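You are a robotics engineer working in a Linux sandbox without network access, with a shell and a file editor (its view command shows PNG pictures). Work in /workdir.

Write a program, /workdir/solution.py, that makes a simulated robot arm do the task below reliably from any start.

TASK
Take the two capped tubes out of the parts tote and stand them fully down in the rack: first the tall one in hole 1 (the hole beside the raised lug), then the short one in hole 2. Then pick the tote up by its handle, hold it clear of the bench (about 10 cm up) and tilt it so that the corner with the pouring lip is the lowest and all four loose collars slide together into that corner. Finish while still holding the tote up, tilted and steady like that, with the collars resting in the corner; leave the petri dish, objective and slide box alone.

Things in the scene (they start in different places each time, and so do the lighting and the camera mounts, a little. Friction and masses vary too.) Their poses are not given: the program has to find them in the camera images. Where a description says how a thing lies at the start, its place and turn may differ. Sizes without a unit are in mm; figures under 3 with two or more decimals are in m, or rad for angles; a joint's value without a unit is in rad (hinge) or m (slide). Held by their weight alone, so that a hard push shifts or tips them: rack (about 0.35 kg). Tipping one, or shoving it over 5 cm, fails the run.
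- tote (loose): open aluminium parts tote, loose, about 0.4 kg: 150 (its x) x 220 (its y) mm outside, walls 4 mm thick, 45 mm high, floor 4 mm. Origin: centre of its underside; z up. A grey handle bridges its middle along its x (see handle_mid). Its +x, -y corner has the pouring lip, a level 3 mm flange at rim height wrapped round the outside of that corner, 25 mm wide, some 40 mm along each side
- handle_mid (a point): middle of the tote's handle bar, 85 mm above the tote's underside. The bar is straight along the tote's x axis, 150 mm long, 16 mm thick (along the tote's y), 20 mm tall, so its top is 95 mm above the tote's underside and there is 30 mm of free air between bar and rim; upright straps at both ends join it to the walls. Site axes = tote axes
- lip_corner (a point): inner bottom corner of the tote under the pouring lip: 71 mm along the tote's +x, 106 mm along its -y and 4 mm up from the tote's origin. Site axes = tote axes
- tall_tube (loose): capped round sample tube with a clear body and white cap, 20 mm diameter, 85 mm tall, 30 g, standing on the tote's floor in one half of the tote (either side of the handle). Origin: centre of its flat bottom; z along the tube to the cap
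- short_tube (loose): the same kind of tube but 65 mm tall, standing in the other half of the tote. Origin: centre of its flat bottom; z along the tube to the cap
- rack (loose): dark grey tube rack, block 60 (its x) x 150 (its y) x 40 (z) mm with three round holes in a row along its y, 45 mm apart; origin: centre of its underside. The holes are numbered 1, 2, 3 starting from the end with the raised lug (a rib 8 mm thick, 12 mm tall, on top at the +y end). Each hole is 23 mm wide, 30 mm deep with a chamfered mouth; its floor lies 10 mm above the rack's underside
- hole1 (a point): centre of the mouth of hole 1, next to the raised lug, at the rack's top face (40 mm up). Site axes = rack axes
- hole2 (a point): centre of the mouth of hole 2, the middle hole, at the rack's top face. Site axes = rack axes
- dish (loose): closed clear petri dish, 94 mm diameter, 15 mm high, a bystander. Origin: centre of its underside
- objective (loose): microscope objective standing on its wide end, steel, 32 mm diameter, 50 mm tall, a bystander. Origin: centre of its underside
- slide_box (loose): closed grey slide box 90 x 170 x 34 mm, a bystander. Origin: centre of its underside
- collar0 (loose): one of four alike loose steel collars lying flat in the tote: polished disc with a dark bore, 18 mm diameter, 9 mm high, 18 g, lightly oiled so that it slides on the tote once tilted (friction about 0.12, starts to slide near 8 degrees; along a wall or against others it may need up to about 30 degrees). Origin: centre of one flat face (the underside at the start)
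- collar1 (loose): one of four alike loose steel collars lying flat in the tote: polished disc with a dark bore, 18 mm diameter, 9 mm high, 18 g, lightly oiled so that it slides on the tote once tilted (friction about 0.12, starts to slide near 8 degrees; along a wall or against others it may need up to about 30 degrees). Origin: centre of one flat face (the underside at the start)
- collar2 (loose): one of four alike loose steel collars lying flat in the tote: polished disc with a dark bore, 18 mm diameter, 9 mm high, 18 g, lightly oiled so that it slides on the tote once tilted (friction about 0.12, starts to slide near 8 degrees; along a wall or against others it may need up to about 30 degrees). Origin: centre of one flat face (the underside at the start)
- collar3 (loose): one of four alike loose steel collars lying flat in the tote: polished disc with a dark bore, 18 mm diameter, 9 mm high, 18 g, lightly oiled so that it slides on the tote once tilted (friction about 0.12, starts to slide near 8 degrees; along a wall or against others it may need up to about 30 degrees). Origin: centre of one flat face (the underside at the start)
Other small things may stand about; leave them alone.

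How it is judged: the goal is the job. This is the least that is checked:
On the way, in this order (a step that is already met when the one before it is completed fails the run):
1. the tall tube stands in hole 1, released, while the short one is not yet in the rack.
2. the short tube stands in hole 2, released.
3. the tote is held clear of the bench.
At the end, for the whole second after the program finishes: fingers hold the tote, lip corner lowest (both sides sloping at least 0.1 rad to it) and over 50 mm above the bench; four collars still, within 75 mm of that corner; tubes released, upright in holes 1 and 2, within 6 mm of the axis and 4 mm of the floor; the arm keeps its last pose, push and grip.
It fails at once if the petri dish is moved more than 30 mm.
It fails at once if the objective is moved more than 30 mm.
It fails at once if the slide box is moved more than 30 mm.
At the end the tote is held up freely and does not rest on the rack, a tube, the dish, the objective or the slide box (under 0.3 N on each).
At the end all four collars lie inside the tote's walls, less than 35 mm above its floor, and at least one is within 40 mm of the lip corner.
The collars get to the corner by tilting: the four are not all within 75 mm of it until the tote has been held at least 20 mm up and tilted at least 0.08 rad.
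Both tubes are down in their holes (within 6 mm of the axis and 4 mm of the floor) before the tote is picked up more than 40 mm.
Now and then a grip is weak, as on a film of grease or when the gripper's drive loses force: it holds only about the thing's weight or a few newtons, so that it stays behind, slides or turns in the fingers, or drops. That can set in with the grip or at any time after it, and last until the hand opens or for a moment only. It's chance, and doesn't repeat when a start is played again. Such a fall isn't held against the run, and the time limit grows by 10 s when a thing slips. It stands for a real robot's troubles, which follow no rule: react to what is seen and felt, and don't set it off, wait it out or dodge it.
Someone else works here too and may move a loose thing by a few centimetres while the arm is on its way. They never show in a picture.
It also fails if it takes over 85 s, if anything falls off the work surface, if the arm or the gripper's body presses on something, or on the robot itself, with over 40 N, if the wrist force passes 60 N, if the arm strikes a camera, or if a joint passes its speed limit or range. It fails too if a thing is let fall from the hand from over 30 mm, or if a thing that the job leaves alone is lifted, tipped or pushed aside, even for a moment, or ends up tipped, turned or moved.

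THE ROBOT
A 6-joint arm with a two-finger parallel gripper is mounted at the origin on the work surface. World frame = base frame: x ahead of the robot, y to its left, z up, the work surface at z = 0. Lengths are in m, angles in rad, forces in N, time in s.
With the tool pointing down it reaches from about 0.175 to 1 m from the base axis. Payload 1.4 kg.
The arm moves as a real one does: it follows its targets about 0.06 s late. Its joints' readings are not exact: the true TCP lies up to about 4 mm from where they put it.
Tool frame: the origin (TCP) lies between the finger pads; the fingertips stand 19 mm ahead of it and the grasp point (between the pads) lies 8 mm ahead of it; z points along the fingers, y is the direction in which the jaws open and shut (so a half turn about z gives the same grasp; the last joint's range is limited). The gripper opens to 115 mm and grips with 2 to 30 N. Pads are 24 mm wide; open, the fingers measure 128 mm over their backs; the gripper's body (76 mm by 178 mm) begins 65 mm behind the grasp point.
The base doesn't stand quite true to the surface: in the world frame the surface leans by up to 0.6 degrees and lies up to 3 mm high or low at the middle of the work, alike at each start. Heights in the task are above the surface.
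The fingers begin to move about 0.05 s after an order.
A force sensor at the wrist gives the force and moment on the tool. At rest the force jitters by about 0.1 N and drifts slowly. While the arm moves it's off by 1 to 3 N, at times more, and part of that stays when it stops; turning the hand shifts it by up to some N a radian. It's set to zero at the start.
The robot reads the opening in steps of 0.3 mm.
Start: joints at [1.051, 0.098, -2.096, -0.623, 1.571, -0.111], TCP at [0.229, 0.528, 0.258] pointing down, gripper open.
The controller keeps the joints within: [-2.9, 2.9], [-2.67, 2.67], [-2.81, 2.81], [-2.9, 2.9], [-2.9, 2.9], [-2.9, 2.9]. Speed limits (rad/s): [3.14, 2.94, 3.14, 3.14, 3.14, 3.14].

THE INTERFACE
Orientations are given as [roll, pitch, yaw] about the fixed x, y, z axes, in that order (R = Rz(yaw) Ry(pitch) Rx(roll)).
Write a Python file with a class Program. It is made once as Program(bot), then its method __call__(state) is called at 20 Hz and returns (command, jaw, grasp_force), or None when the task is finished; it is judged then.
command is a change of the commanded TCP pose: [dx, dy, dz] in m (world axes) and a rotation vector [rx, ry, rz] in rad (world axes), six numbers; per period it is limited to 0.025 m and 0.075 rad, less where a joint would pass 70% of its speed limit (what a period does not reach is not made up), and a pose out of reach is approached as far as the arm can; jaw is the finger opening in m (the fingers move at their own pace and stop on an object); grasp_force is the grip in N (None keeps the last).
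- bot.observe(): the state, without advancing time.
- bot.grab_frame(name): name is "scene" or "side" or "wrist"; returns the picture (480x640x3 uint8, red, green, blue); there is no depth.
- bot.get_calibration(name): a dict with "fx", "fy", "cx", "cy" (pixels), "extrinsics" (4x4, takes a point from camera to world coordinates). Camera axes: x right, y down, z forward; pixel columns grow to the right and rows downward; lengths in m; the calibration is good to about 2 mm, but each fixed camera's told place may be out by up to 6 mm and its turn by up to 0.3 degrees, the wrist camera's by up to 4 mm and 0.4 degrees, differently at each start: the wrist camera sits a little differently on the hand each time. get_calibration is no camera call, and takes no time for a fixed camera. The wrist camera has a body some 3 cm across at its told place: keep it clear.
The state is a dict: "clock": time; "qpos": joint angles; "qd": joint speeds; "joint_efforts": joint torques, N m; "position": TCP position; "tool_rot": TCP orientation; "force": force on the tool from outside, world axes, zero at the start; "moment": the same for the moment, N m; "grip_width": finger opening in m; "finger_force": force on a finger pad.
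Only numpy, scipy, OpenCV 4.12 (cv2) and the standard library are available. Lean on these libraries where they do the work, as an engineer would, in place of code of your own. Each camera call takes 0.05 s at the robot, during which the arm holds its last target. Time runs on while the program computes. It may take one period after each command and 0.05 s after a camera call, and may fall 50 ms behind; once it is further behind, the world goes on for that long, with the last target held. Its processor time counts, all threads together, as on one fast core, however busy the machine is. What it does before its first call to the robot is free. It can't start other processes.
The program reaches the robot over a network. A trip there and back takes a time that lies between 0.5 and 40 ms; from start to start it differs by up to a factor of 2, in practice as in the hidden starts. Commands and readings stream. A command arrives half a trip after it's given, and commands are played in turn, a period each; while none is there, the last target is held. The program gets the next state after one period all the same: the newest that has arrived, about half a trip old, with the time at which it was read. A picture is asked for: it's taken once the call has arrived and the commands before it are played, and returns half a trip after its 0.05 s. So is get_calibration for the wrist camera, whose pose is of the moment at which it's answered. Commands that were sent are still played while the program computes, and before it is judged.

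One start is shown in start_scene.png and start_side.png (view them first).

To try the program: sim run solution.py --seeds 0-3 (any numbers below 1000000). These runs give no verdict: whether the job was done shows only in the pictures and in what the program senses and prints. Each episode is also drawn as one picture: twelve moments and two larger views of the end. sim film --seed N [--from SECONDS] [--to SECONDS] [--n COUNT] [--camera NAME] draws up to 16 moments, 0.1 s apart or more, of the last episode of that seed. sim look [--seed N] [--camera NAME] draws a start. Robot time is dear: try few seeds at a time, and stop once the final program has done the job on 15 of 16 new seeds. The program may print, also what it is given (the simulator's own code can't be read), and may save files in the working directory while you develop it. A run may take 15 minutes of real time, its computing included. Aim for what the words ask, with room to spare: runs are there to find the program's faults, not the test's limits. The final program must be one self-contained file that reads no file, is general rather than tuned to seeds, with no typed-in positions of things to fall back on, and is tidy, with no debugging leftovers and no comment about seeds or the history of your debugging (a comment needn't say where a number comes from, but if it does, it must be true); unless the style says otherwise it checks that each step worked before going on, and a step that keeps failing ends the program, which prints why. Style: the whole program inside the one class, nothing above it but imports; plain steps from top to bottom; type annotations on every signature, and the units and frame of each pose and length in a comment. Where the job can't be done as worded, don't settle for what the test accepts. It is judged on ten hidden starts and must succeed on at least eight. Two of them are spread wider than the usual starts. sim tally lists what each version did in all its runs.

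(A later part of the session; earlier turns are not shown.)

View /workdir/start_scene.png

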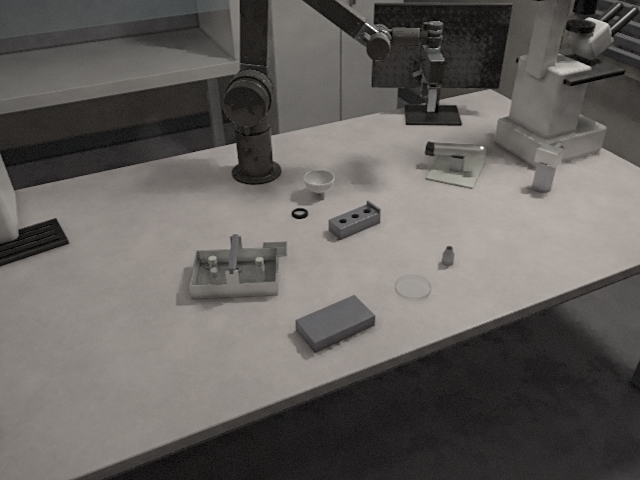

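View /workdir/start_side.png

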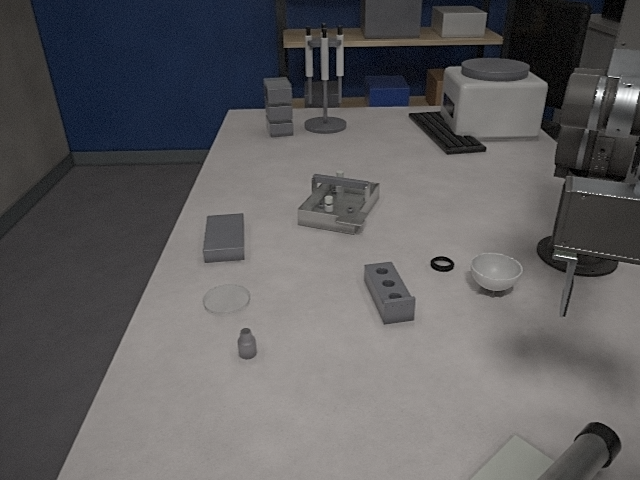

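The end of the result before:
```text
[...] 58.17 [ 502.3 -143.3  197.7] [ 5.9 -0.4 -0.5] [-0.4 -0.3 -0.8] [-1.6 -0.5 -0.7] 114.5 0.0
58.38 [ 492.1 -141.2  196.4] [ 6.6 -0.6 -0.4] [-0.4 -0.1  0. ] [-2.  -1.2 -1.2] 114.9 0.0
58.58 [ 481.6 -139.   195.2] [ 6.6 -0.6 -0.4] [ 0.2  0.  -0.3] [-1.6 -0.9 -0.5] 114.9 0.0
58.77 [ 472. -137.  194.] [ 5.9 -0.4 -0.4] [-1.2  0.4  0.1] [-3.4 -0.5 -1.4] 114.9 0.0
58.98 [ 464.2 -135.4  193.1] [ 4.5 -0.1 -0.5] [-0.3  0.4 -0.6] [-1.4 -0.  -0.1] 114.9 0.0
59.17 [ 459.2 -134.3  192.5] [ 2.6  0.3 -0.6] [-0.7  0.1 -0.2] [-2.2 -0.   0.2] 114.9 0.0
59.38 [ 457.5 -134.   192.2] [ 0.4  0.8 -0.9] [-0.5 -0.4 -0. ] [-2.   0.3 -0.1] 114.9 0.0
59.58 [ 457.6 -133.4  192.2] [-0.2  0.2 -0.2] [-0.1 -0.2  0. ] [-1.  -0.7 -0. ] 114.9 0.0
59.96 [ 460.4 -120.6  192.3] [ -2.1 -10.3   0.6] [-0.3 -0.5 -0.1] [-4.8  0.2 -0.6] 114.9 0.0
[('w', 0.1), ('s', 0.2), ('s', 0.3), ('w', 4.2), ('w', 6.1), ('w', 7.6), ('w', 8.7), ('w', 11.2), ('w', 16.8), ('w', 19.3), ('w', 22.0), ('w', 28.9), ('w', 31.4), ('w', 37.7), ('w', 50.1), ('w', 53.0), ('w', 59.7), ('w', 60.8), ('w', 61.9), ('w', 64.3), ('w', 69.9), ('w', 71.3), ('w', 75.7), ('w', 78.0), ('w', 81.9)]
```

```bash
cd /workdir && sim run solution.py --seeds 200-207 2>&1 | cut -c1-260
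```

```text
seed 200: ran (48.01 s, 3.47 s of it while the program computed)
  peaks (forces smoothed over 0.04 s; joint_speed as a share of its limit): {'wrist_N': 7.55, 'joint_speed': 0.37}
  printed:
    Done: both tubes are racked and the collars rest in the lip corner.
seed 201: ran (48.08 s, 3.23 s of it while the program computed)
  peaks (forces smoothed over 0.04 s; joint_speed as a share of its limit): {'wrist_N': 7.06, 'joint_speed': 0.43}
  printed:
    Done: both tubes are racked and the collars rest in the lip corner.
seed 202: ran (59.3 s, 3.87 s of it while the program computed)
  peaks (forces smoothed over 0.04 s; joint_speed as a share of its limit): {'wrist_N': 7.91, 'joint_speed': 0.46}
  printed:
    47.7 s, tilting the tote: it has slid or turned in the fingers
    Done: both tubes are racked and the collars rest in the lip corner.
seed 203: ran (48.16 s, 4.29 s of it while the program computed)
  peaks (forces smoothed over 0.04 s; joint_speed as a share of its limit): {'wrist_N': 8.05, 'joint_speed': 0.56}; upsets: ['rack was moved 23 mm at 16.3 s']
  printed:
    Done: both tubes are racked and the collars rest in the lip corner.
seed 204: ran (46.17 s, 3.7 s of it while the program computed)
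  peaks (forces smoothed over 0.04 s; joint_speed as a share of its limit): {'wrist_N': 8.38, 'joint_speed': 0.6}
  printed:
    Done: both tubes are racked and the collars rest in the lip corner.
seed 205: ran (48.94 s, 3.81 s of it while the program computed)
  peaks (forces smoothed over 0.04 s; joint_speed as a share of its limit): {'wrist_N': 8.79, 'joint_speed': 0.44}; upsets: ['rack was moved 21 mm at 16.3 s']
  printed:
    Done: both tubes are racked and the collars rest in the lip corner.
seed 206: ran (50.09 s, 3.32 s of it while the program computed)
  peaks (forces smoothed over 0.04 s; joint_speed as a share of its limit): {'wrist_N': 6.08, 'joint_speed': 0.51}; upsets: ['rack was moved 22 mm at 15.7 s']
  printed:
    Done: both tubes are racked and the collars rest in the lip corner.
seed 207: ran (50.32 s, 3.88 s of it while the program computed)
  peaks (forces smoothed over 0.04 s; joint_speed as a share of its limit): {'wrist_N': 9.01, 'joint_speed': 0.34}; upsets: ['rack was moved 16 mm at 3.0 s']
  printed:
    Done: both tubes are racked and the collars rest in the lip corner.
seed 200 drawn, picture: /workdir/pics/film_63_200.png
seed 201 drawn, picture: /workdir/pics/film_63_201.png
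seed 202 drawn, picture: /workdir/pics/film_63_202.png
seed 203 drawn, picture: /workdir/pics/film_63_203.png
seed 204 drawn, picture: /workdir/pics/film_63_204.png
seed 205 drawn, picture: /workdir/pics/film_63_205.png
seed 206 drawn, picture: /workdir/pics/film_63_206.png
seed 207 drawn, picture: /workdir/pics/film_63_207.png
8 run
```

```bash
cd /workdir && cat > ends.py <<'E'
import sys,glob,cv2,numpy as np
ims=[]
for s in sys.argv[1:]:
    f=max(glob.glob(f'pics/film_*_{s}.png'),key=lambda n:int(n.split('_')[1])); im=cv2.imread(f)[675:].copy()
    cv2.putText(im,s,(520,40),0,1,(0,255,255),2); ims.append(im)
m=np.vstack([np.hstack(ims[i:i+2]) for i in range(0,len(ims),2)]); cv2.imwrite('m.png',cv2.resize(m,None,fx=.83,fy=.83,interpolation=cv2.INTER_AREA))
E
python3 ends.py 200 201 202 203 204 205 206 207; sim film --seed 202 --from 42 --to 52 --n 16 --camera side
```

View /workdir/m.png

```text
picture: /workdir/pics/part_2_202.png
```

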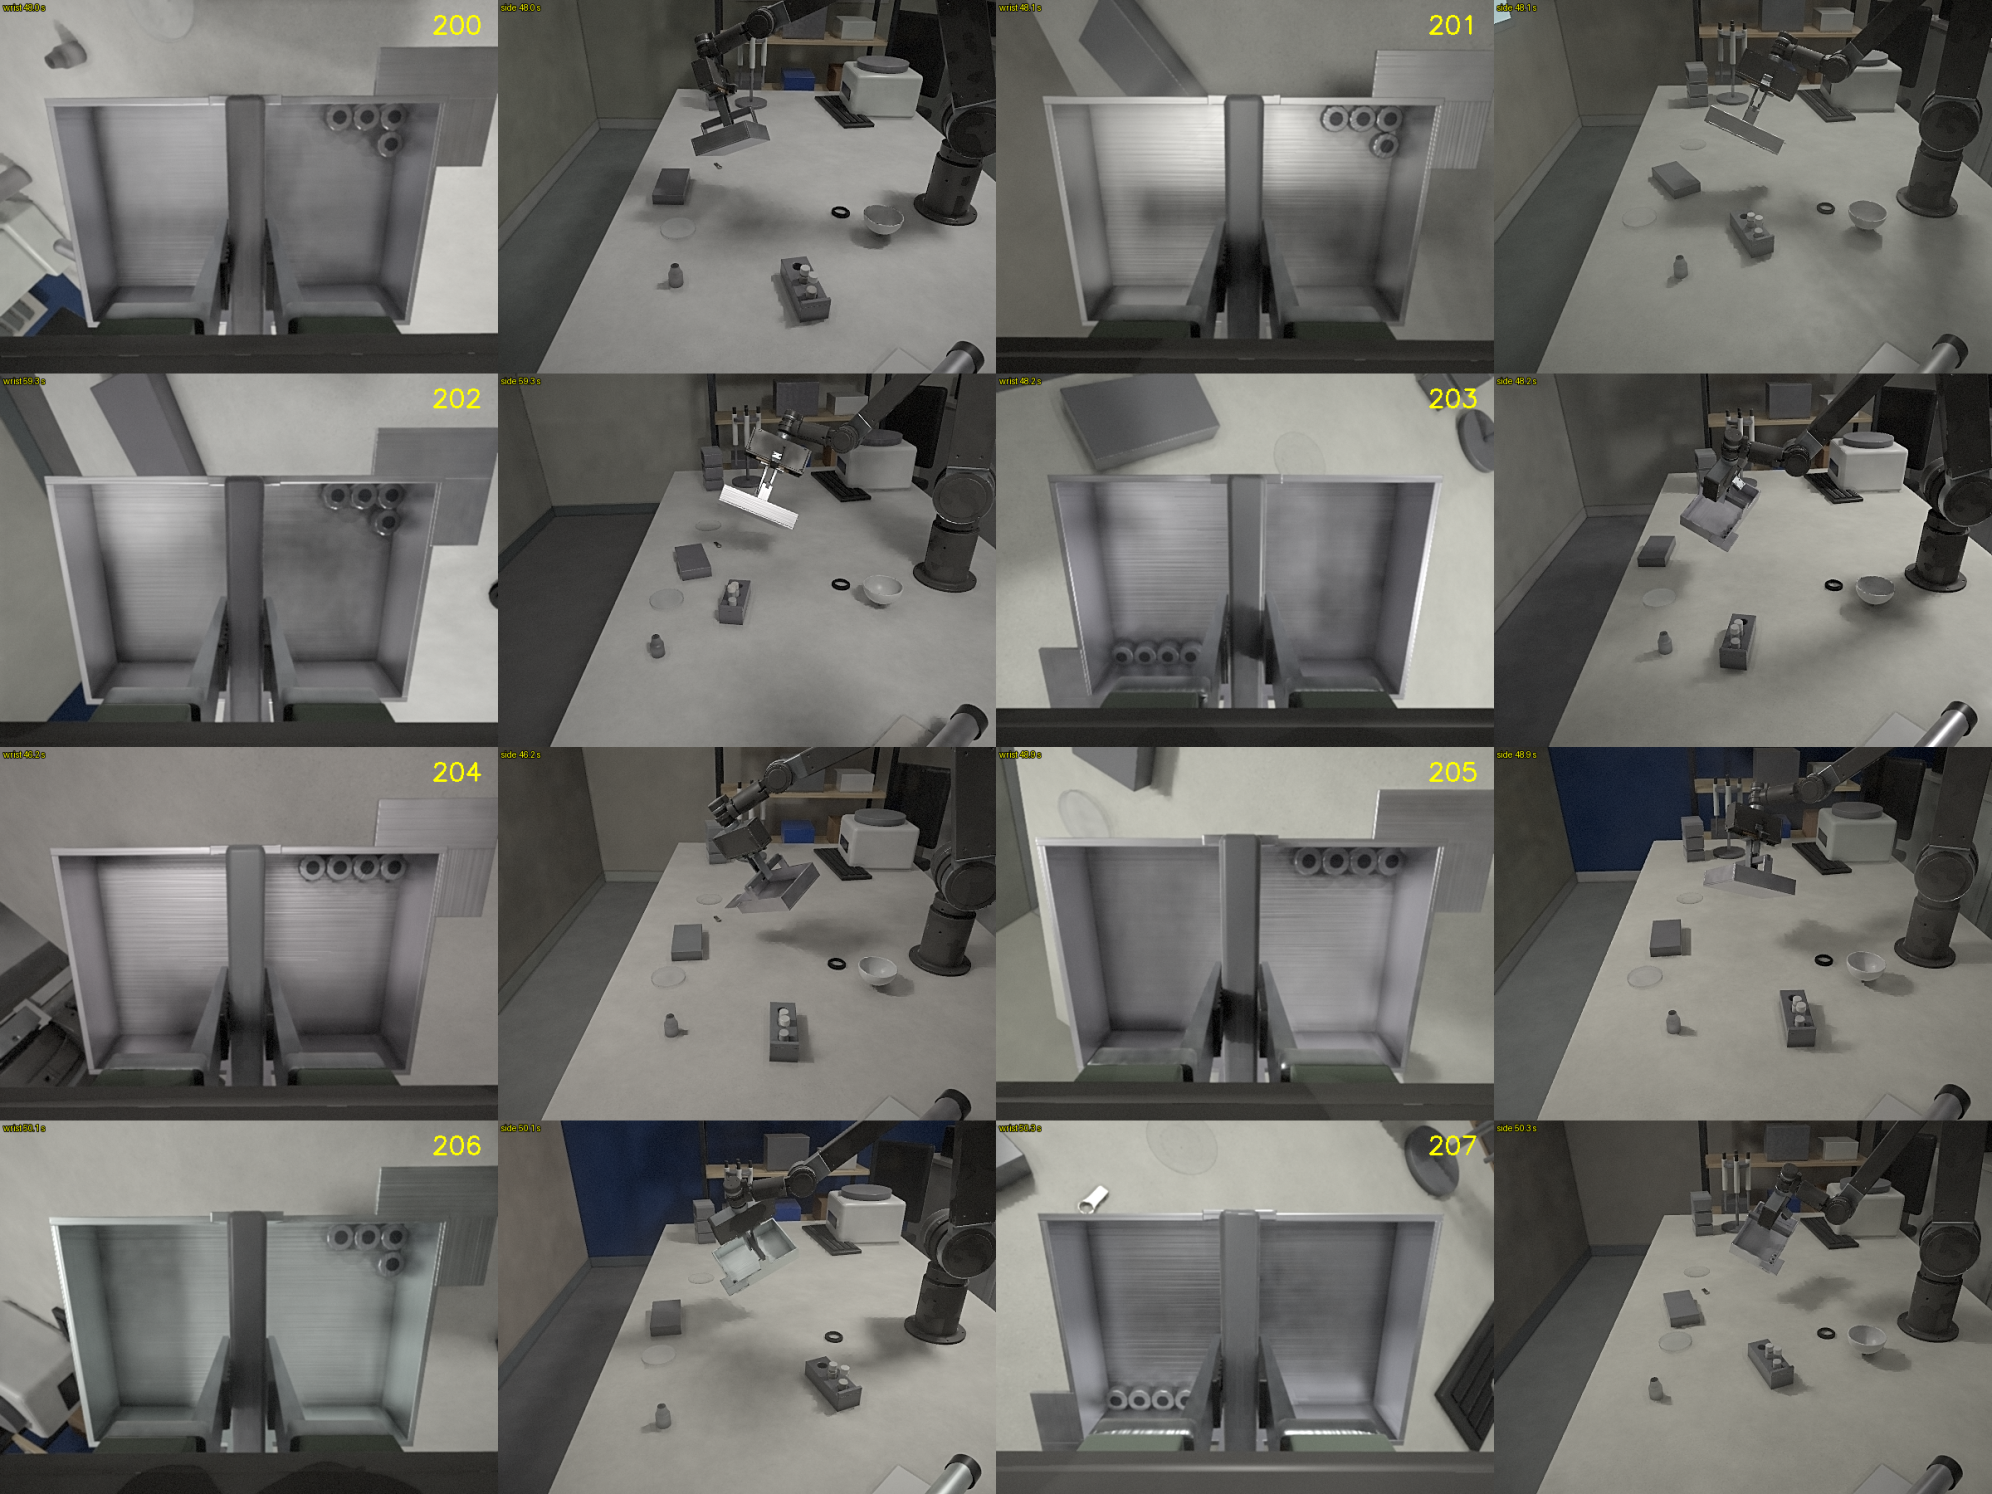

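```bash
cd /workdir && sim film --seed 202 --from 42 --to 48 --n 16 --camera wrist
```

View /workdir/pics/part_2_202.png

```text
picture: /workdir/pics/part_3_202.png
```

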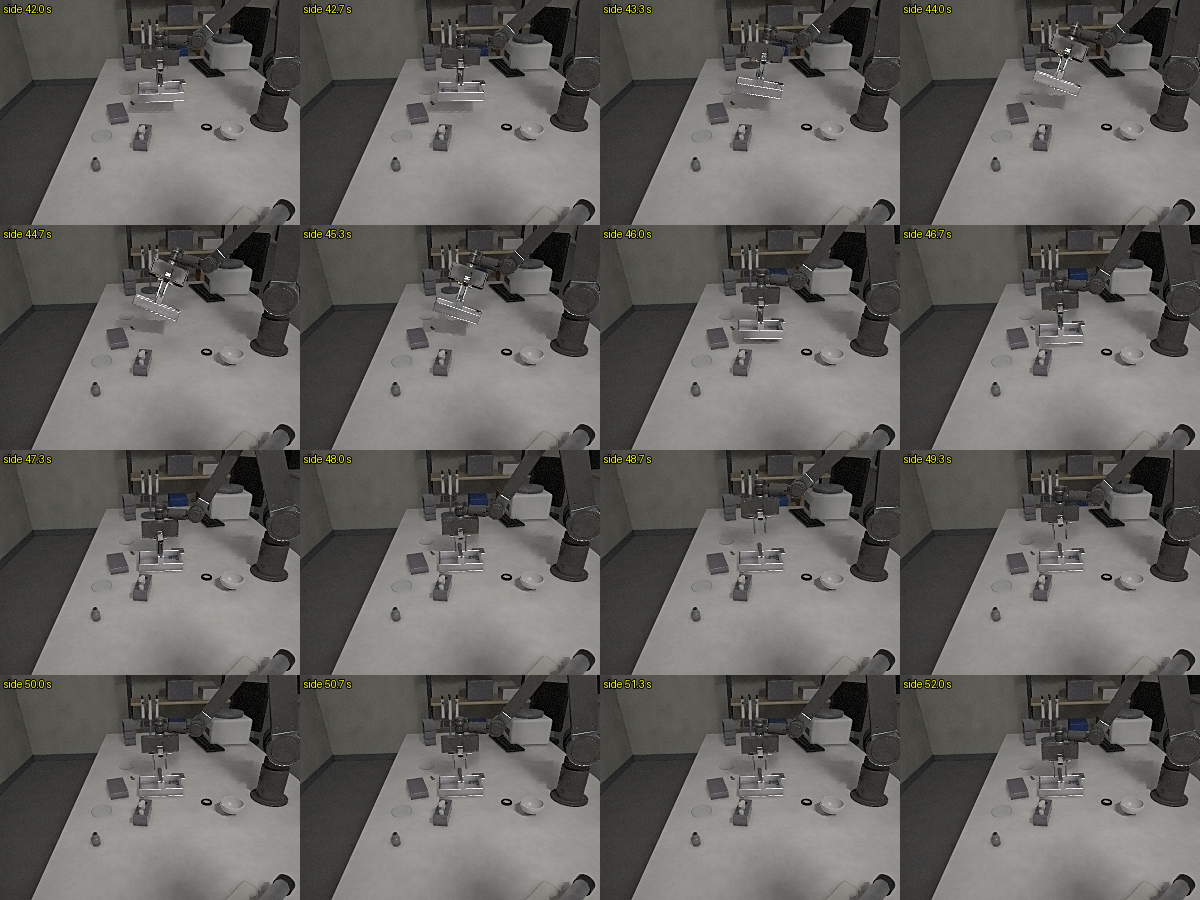

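View /workdir/pics/part_3_202.png

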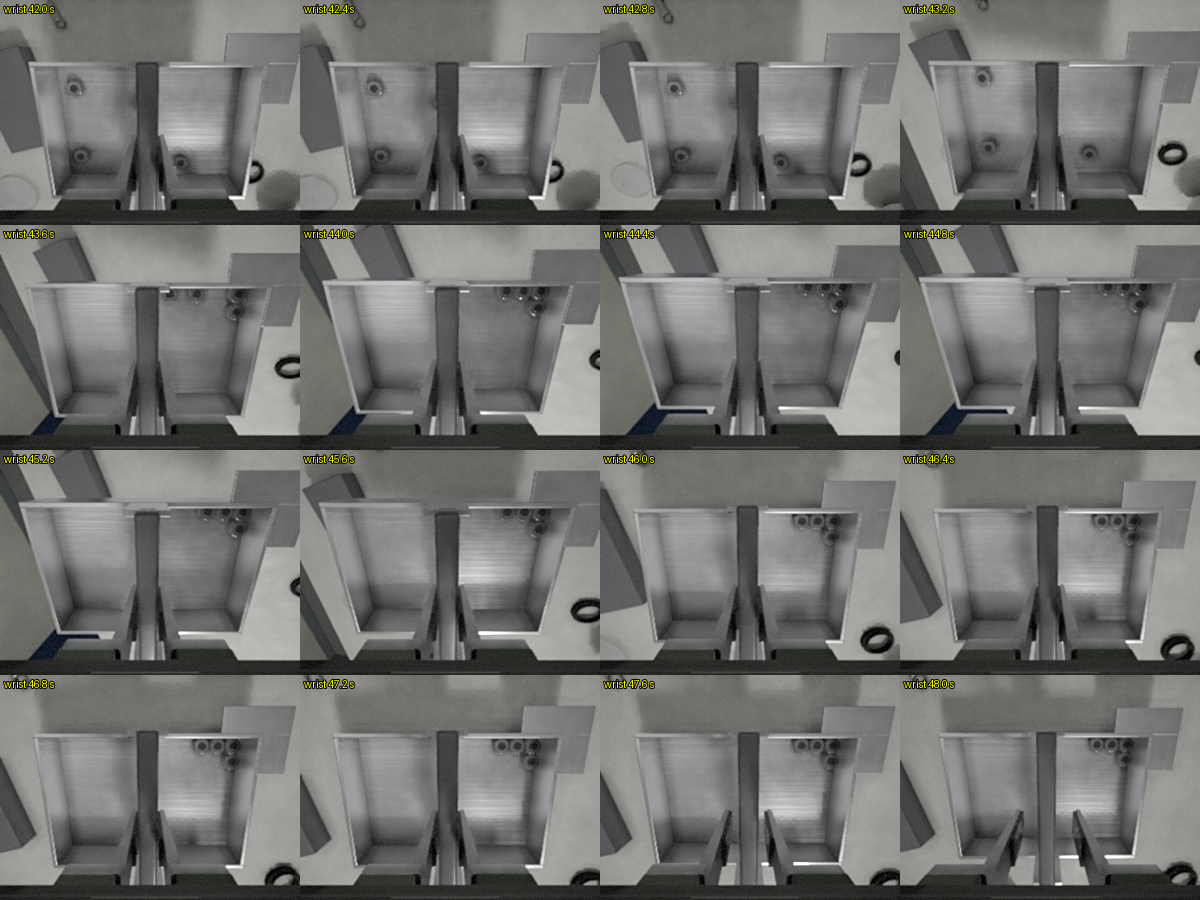

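```bash
cd /workdir && sim run solution.py --seeds 208-215 2>&1 | grep -v drawn | cut -c1-260; python3 ends.py 208 209 210 211 212 213 214 215; sim tally | tail -4
```

View /workdir/m.png

```text
seed 208: ran (49.36 s, 3.23 s of it while the program computed)
  peaks (forces smoothed over 0.04 s; joint_speed as a share of its limit): {'wrist_N': 5.93, 'joint_speed': 0.38}
  printed:
    Done: both tubes are racked and the collars rest in the lip corner.
seed 209: ran (48.88 s, 3.69 s of it while the program computed)
  peaks (forces smoothed over 0.04 s; joint_speed as a share of its limit): {'wrist_N': 6.48, 'joint_speed': 0.47}
  printed:
    Done: both tubes are racked and the collars rest in the lip corner.
seed 210: ran (48.48 s, 3.81 s of it while the program computed)
  peaks (forces smoothed over 0.04 s; joint_speed as a share of its limit): {'wrist_N': 8.26, 'joint_speed': 0.44}; upsets: ['rack was moved 23 mm at 14.8 s']
  printed:
    Done: both tubes are racked and the collars rest in the lip corner.
seed 211: ran (55.43 s, 4.57 s of it while the program computed)
  peaks (forces smoothed over 0.04 s; joint_speed as a share of its limit): {'wrist_N': 8.38, 'joint_speed': 0.37}; upsets: ['rack was moved 22 mm at 15.4 s']
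  printed:
    Done: both tubes are racked and the collars rest in the lip corner.
seed 212: ran (49.97 s, 3.6 s of it while the program computed)
  peaks (forces smoothed over 0.04 s; joint_speed as a share of its limit): {'wrist_N': 7.56, 'joint_speed': 0.4}
  printed:
    Done: both tubes are racked and the collars rest in the lip corner.
seed 213: ran (48.66 s, 4.2 s of it while the program computed)
  peaks (forces smoothed over 0.04 s; joint_speed as a share of its limit): {'wrist_N': 7.46, 'joint_speed': 0.44}
  printed:
    Done: both tubes are racked and the collars rest in the lip corner.
seed 214: ran (63.44 s, 4.32 s of it while the program computed)
  peaks (forces smoothed over 0.04 s; joint_speed as a share of its limit): {'wrist_N': 9.36, 'joint_speed': 0.57}; upsets: ['rack was moved 24 mm at 3.2 s']
  printed:
    31.2 s, racking the short tube: the grip has gone weak
    Done: both tubes are racked and the collars rest in the lip corner.
seed 215: ran (48.81 s, 3.62 s of it while the program computed)
  peaks (forces smoothed over 0.04 s; joint_speed as a share of its limit): {'wrist_N': 8.13, 'joint_speed': 0.45}; upsets: ['rack was moved 25 mm at 3.0 s']
  printed:
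    Done: both tubes are racked and the collars rest in the lip corner.
8 run
version 12, dev.py: 1 runs, on seeds 7; peak wrist force 9 N, highest fall 88 mm, largest shift of a thing to be left alone 0 mm
version 13, dev.py: 8 runs, on seeds 100-107; peak wrist force 9 N, highest fall 4 mm, largest shift of a thing to be left alone 0 mm
version 14, dev.py: 1 runs, on seeds 2; peak wrist force 8 N, highest fall 64 mm, largest shift of a thing to be left alone 0 mm
version 15, solution.py as it stands: 16 runs, on seeds 200-215; peak wrist force 9 N, highest fall 4 mm, largest shift of a thing to be left alone 0 mm
```

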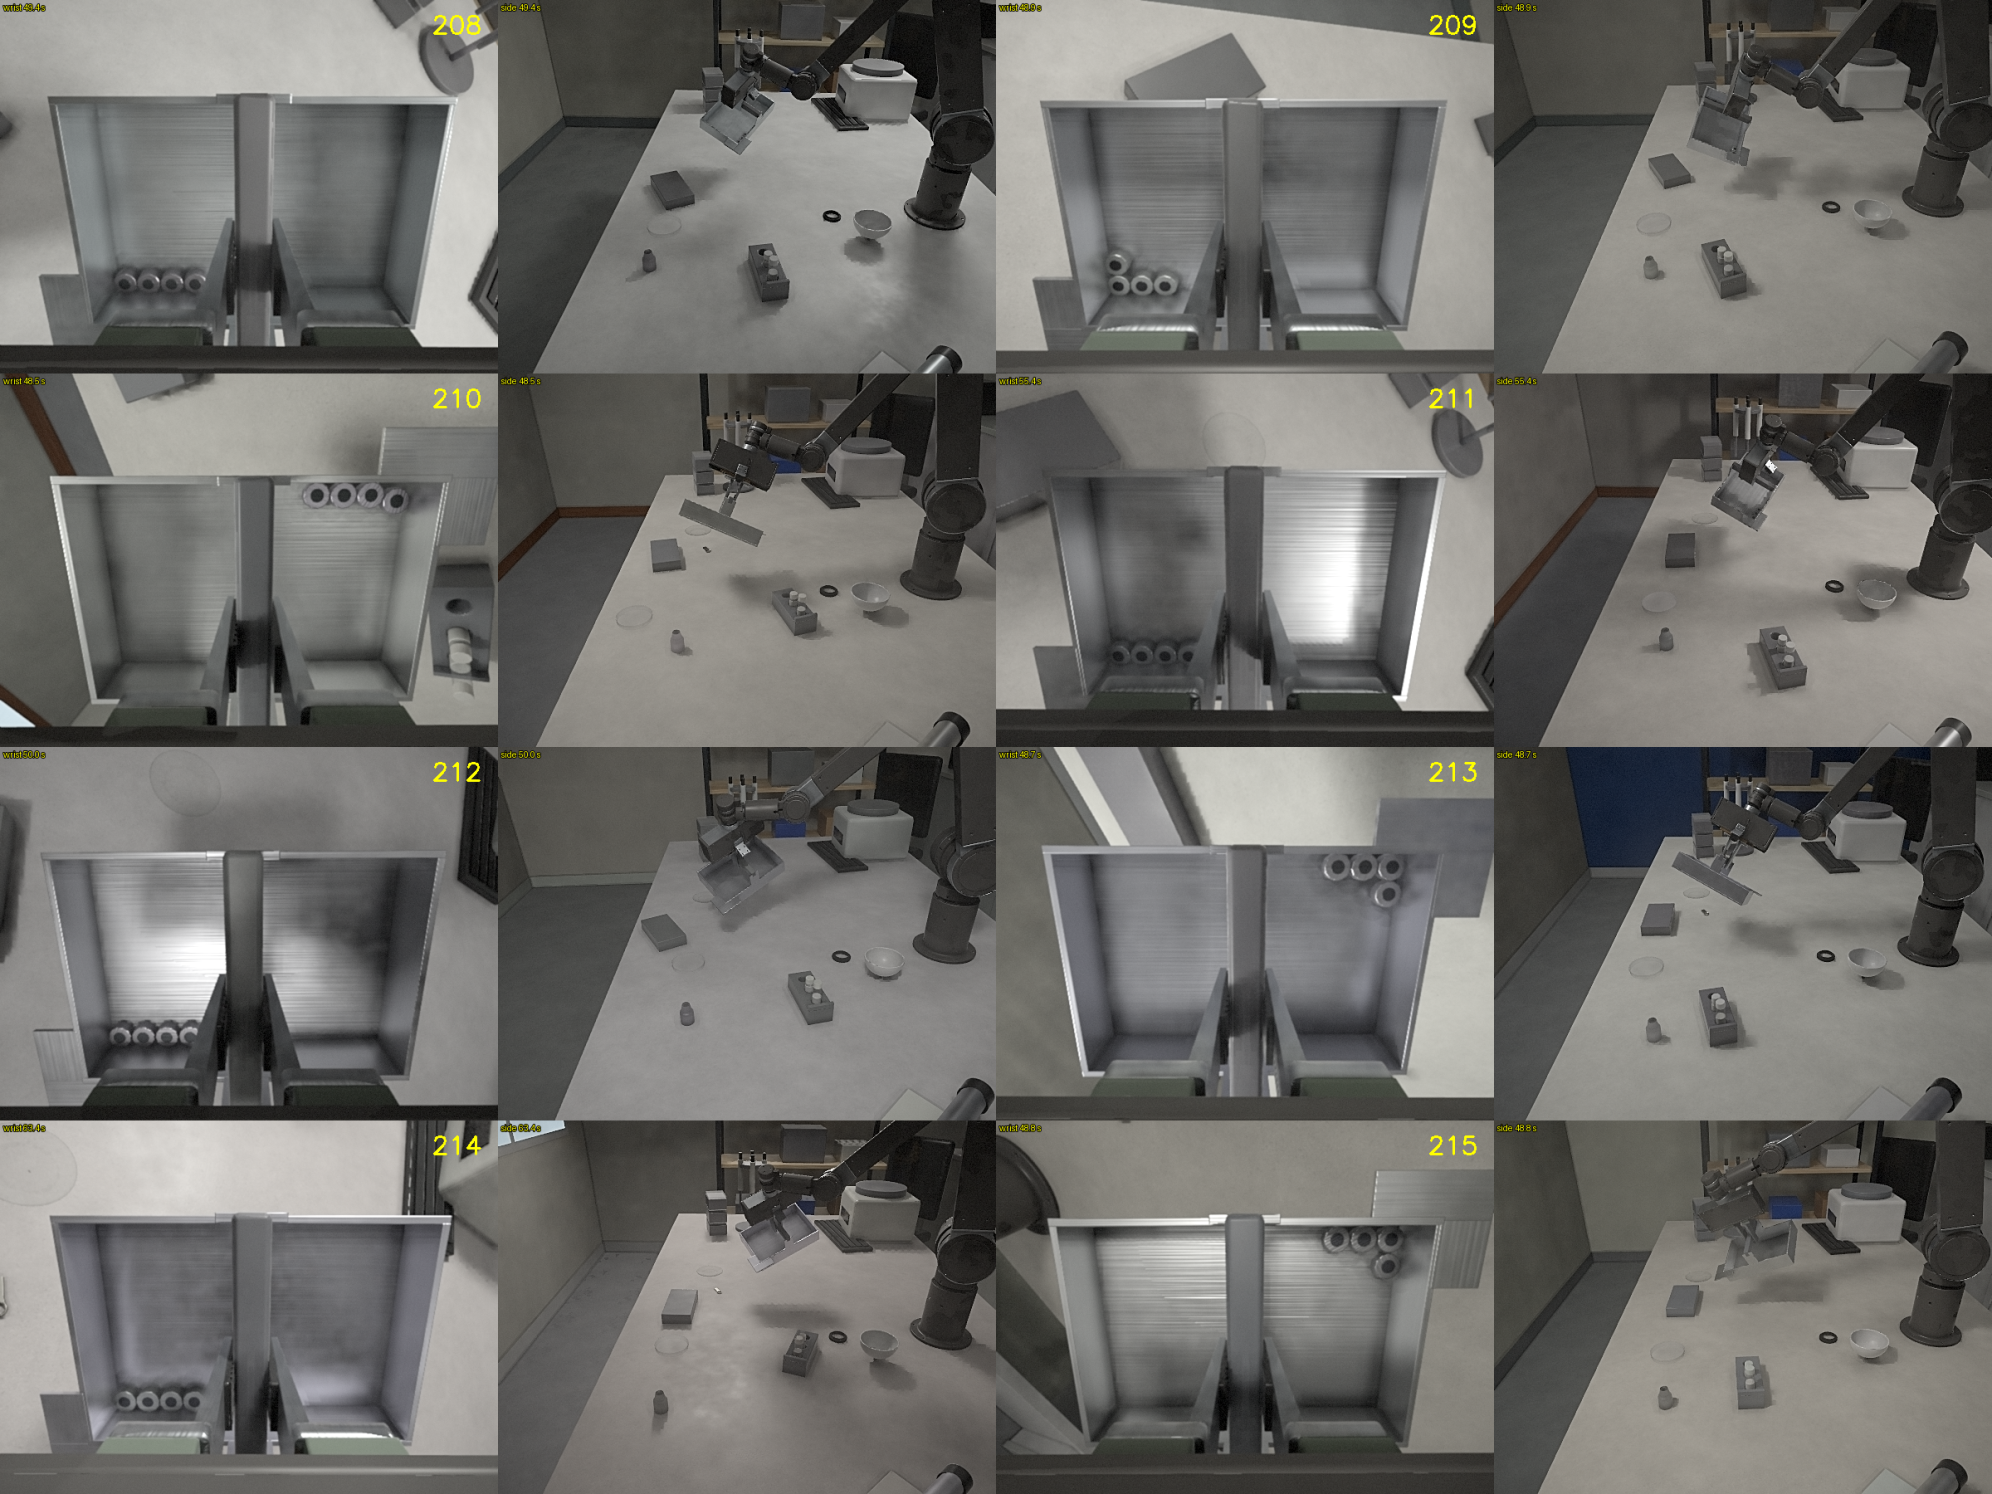

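```bash
cd /workdir && python3 - <<'E'
import glob,cv2,numpy as np
c={200:(805,288),201:(1751,232),202:(734,600),203:(1736,641),204:(784,1030),205:(1797,1016),206:(833,1382),207:(1770,1362),208:(768,271),209:(1724,267),210:(795,610),211:(1782,656),212:(810,996),213:(1719,1016),214:(800,1353),215:(1751,1382)}
ims=[]
for s,(x,y) in c.items():
    im=cv2.imread(glob.glob(f'pics/film_*_{s}.png')[0])[675:]; x=int(x/.83)%1200; y=int(y/.83)%450
    t=cv2.resize(im[y-50:y+50,x-50:x+50],None,fx=3.6,fy=3.6,interpolation=cv2.INTER_CUBIC); t=cv2.convertScaleAbs(t,alpha=1.5); cv2.putText(t,str(s),(5,25),0,.8,(0,0,255),2); ims.append(t)
cv2.imwrite('m.png',np.vstack([np.hstack(ims[i:i+4]) for i in range(0,16,4)]))
E
sim film --seed 211 --from 14 --to 55 --n 16 --camera wrist; ls pics/part_*211*
```

View /workdir/m.png

```text
picture: /workdir/pics/part_4_211.png
pics/part_4_211.png
```

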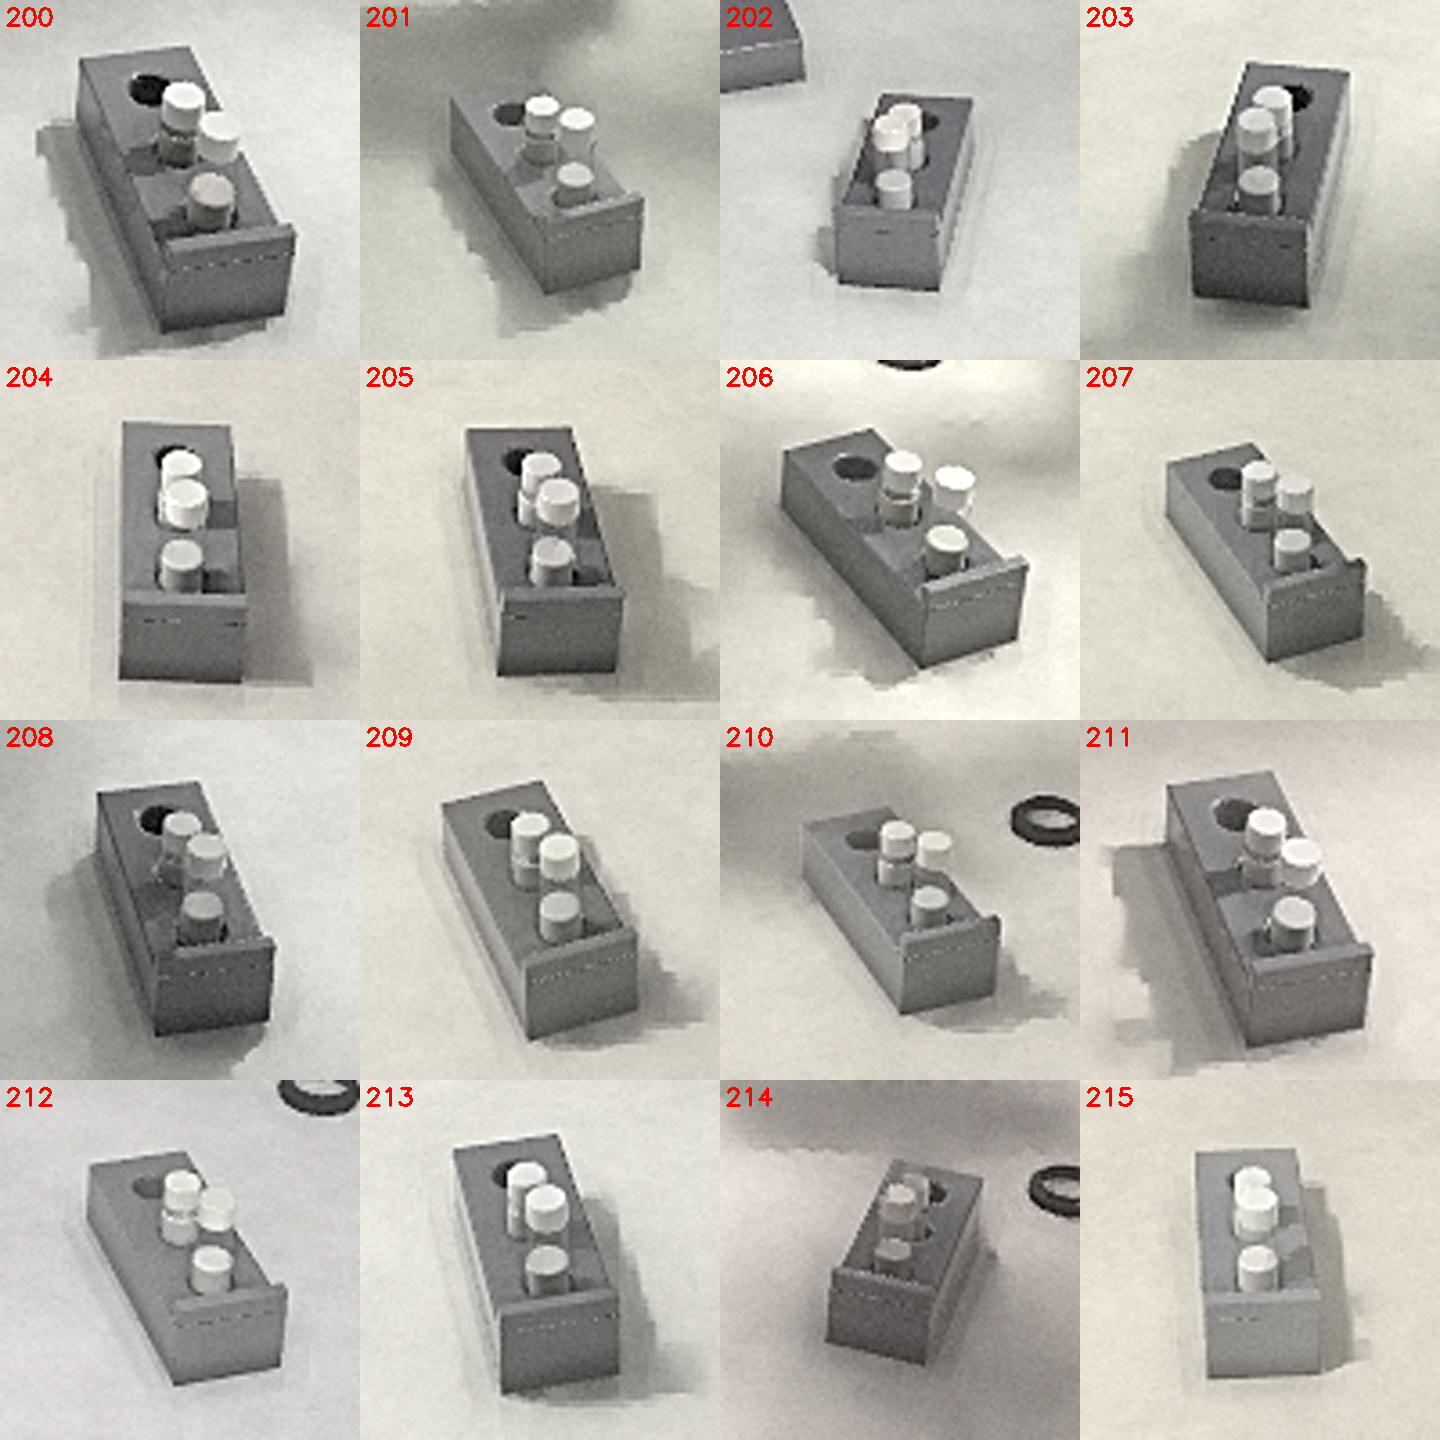

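View /workdir/pics/part_4_211.png

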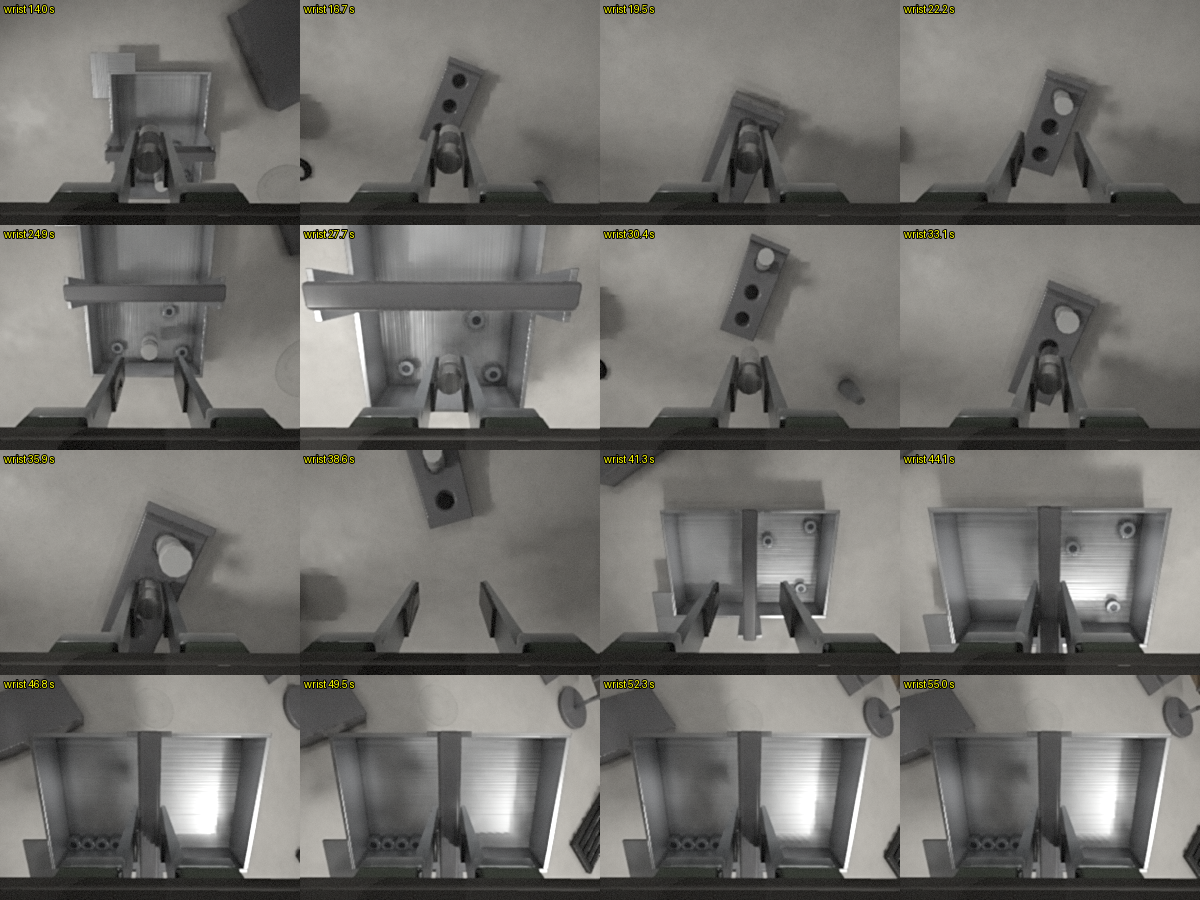

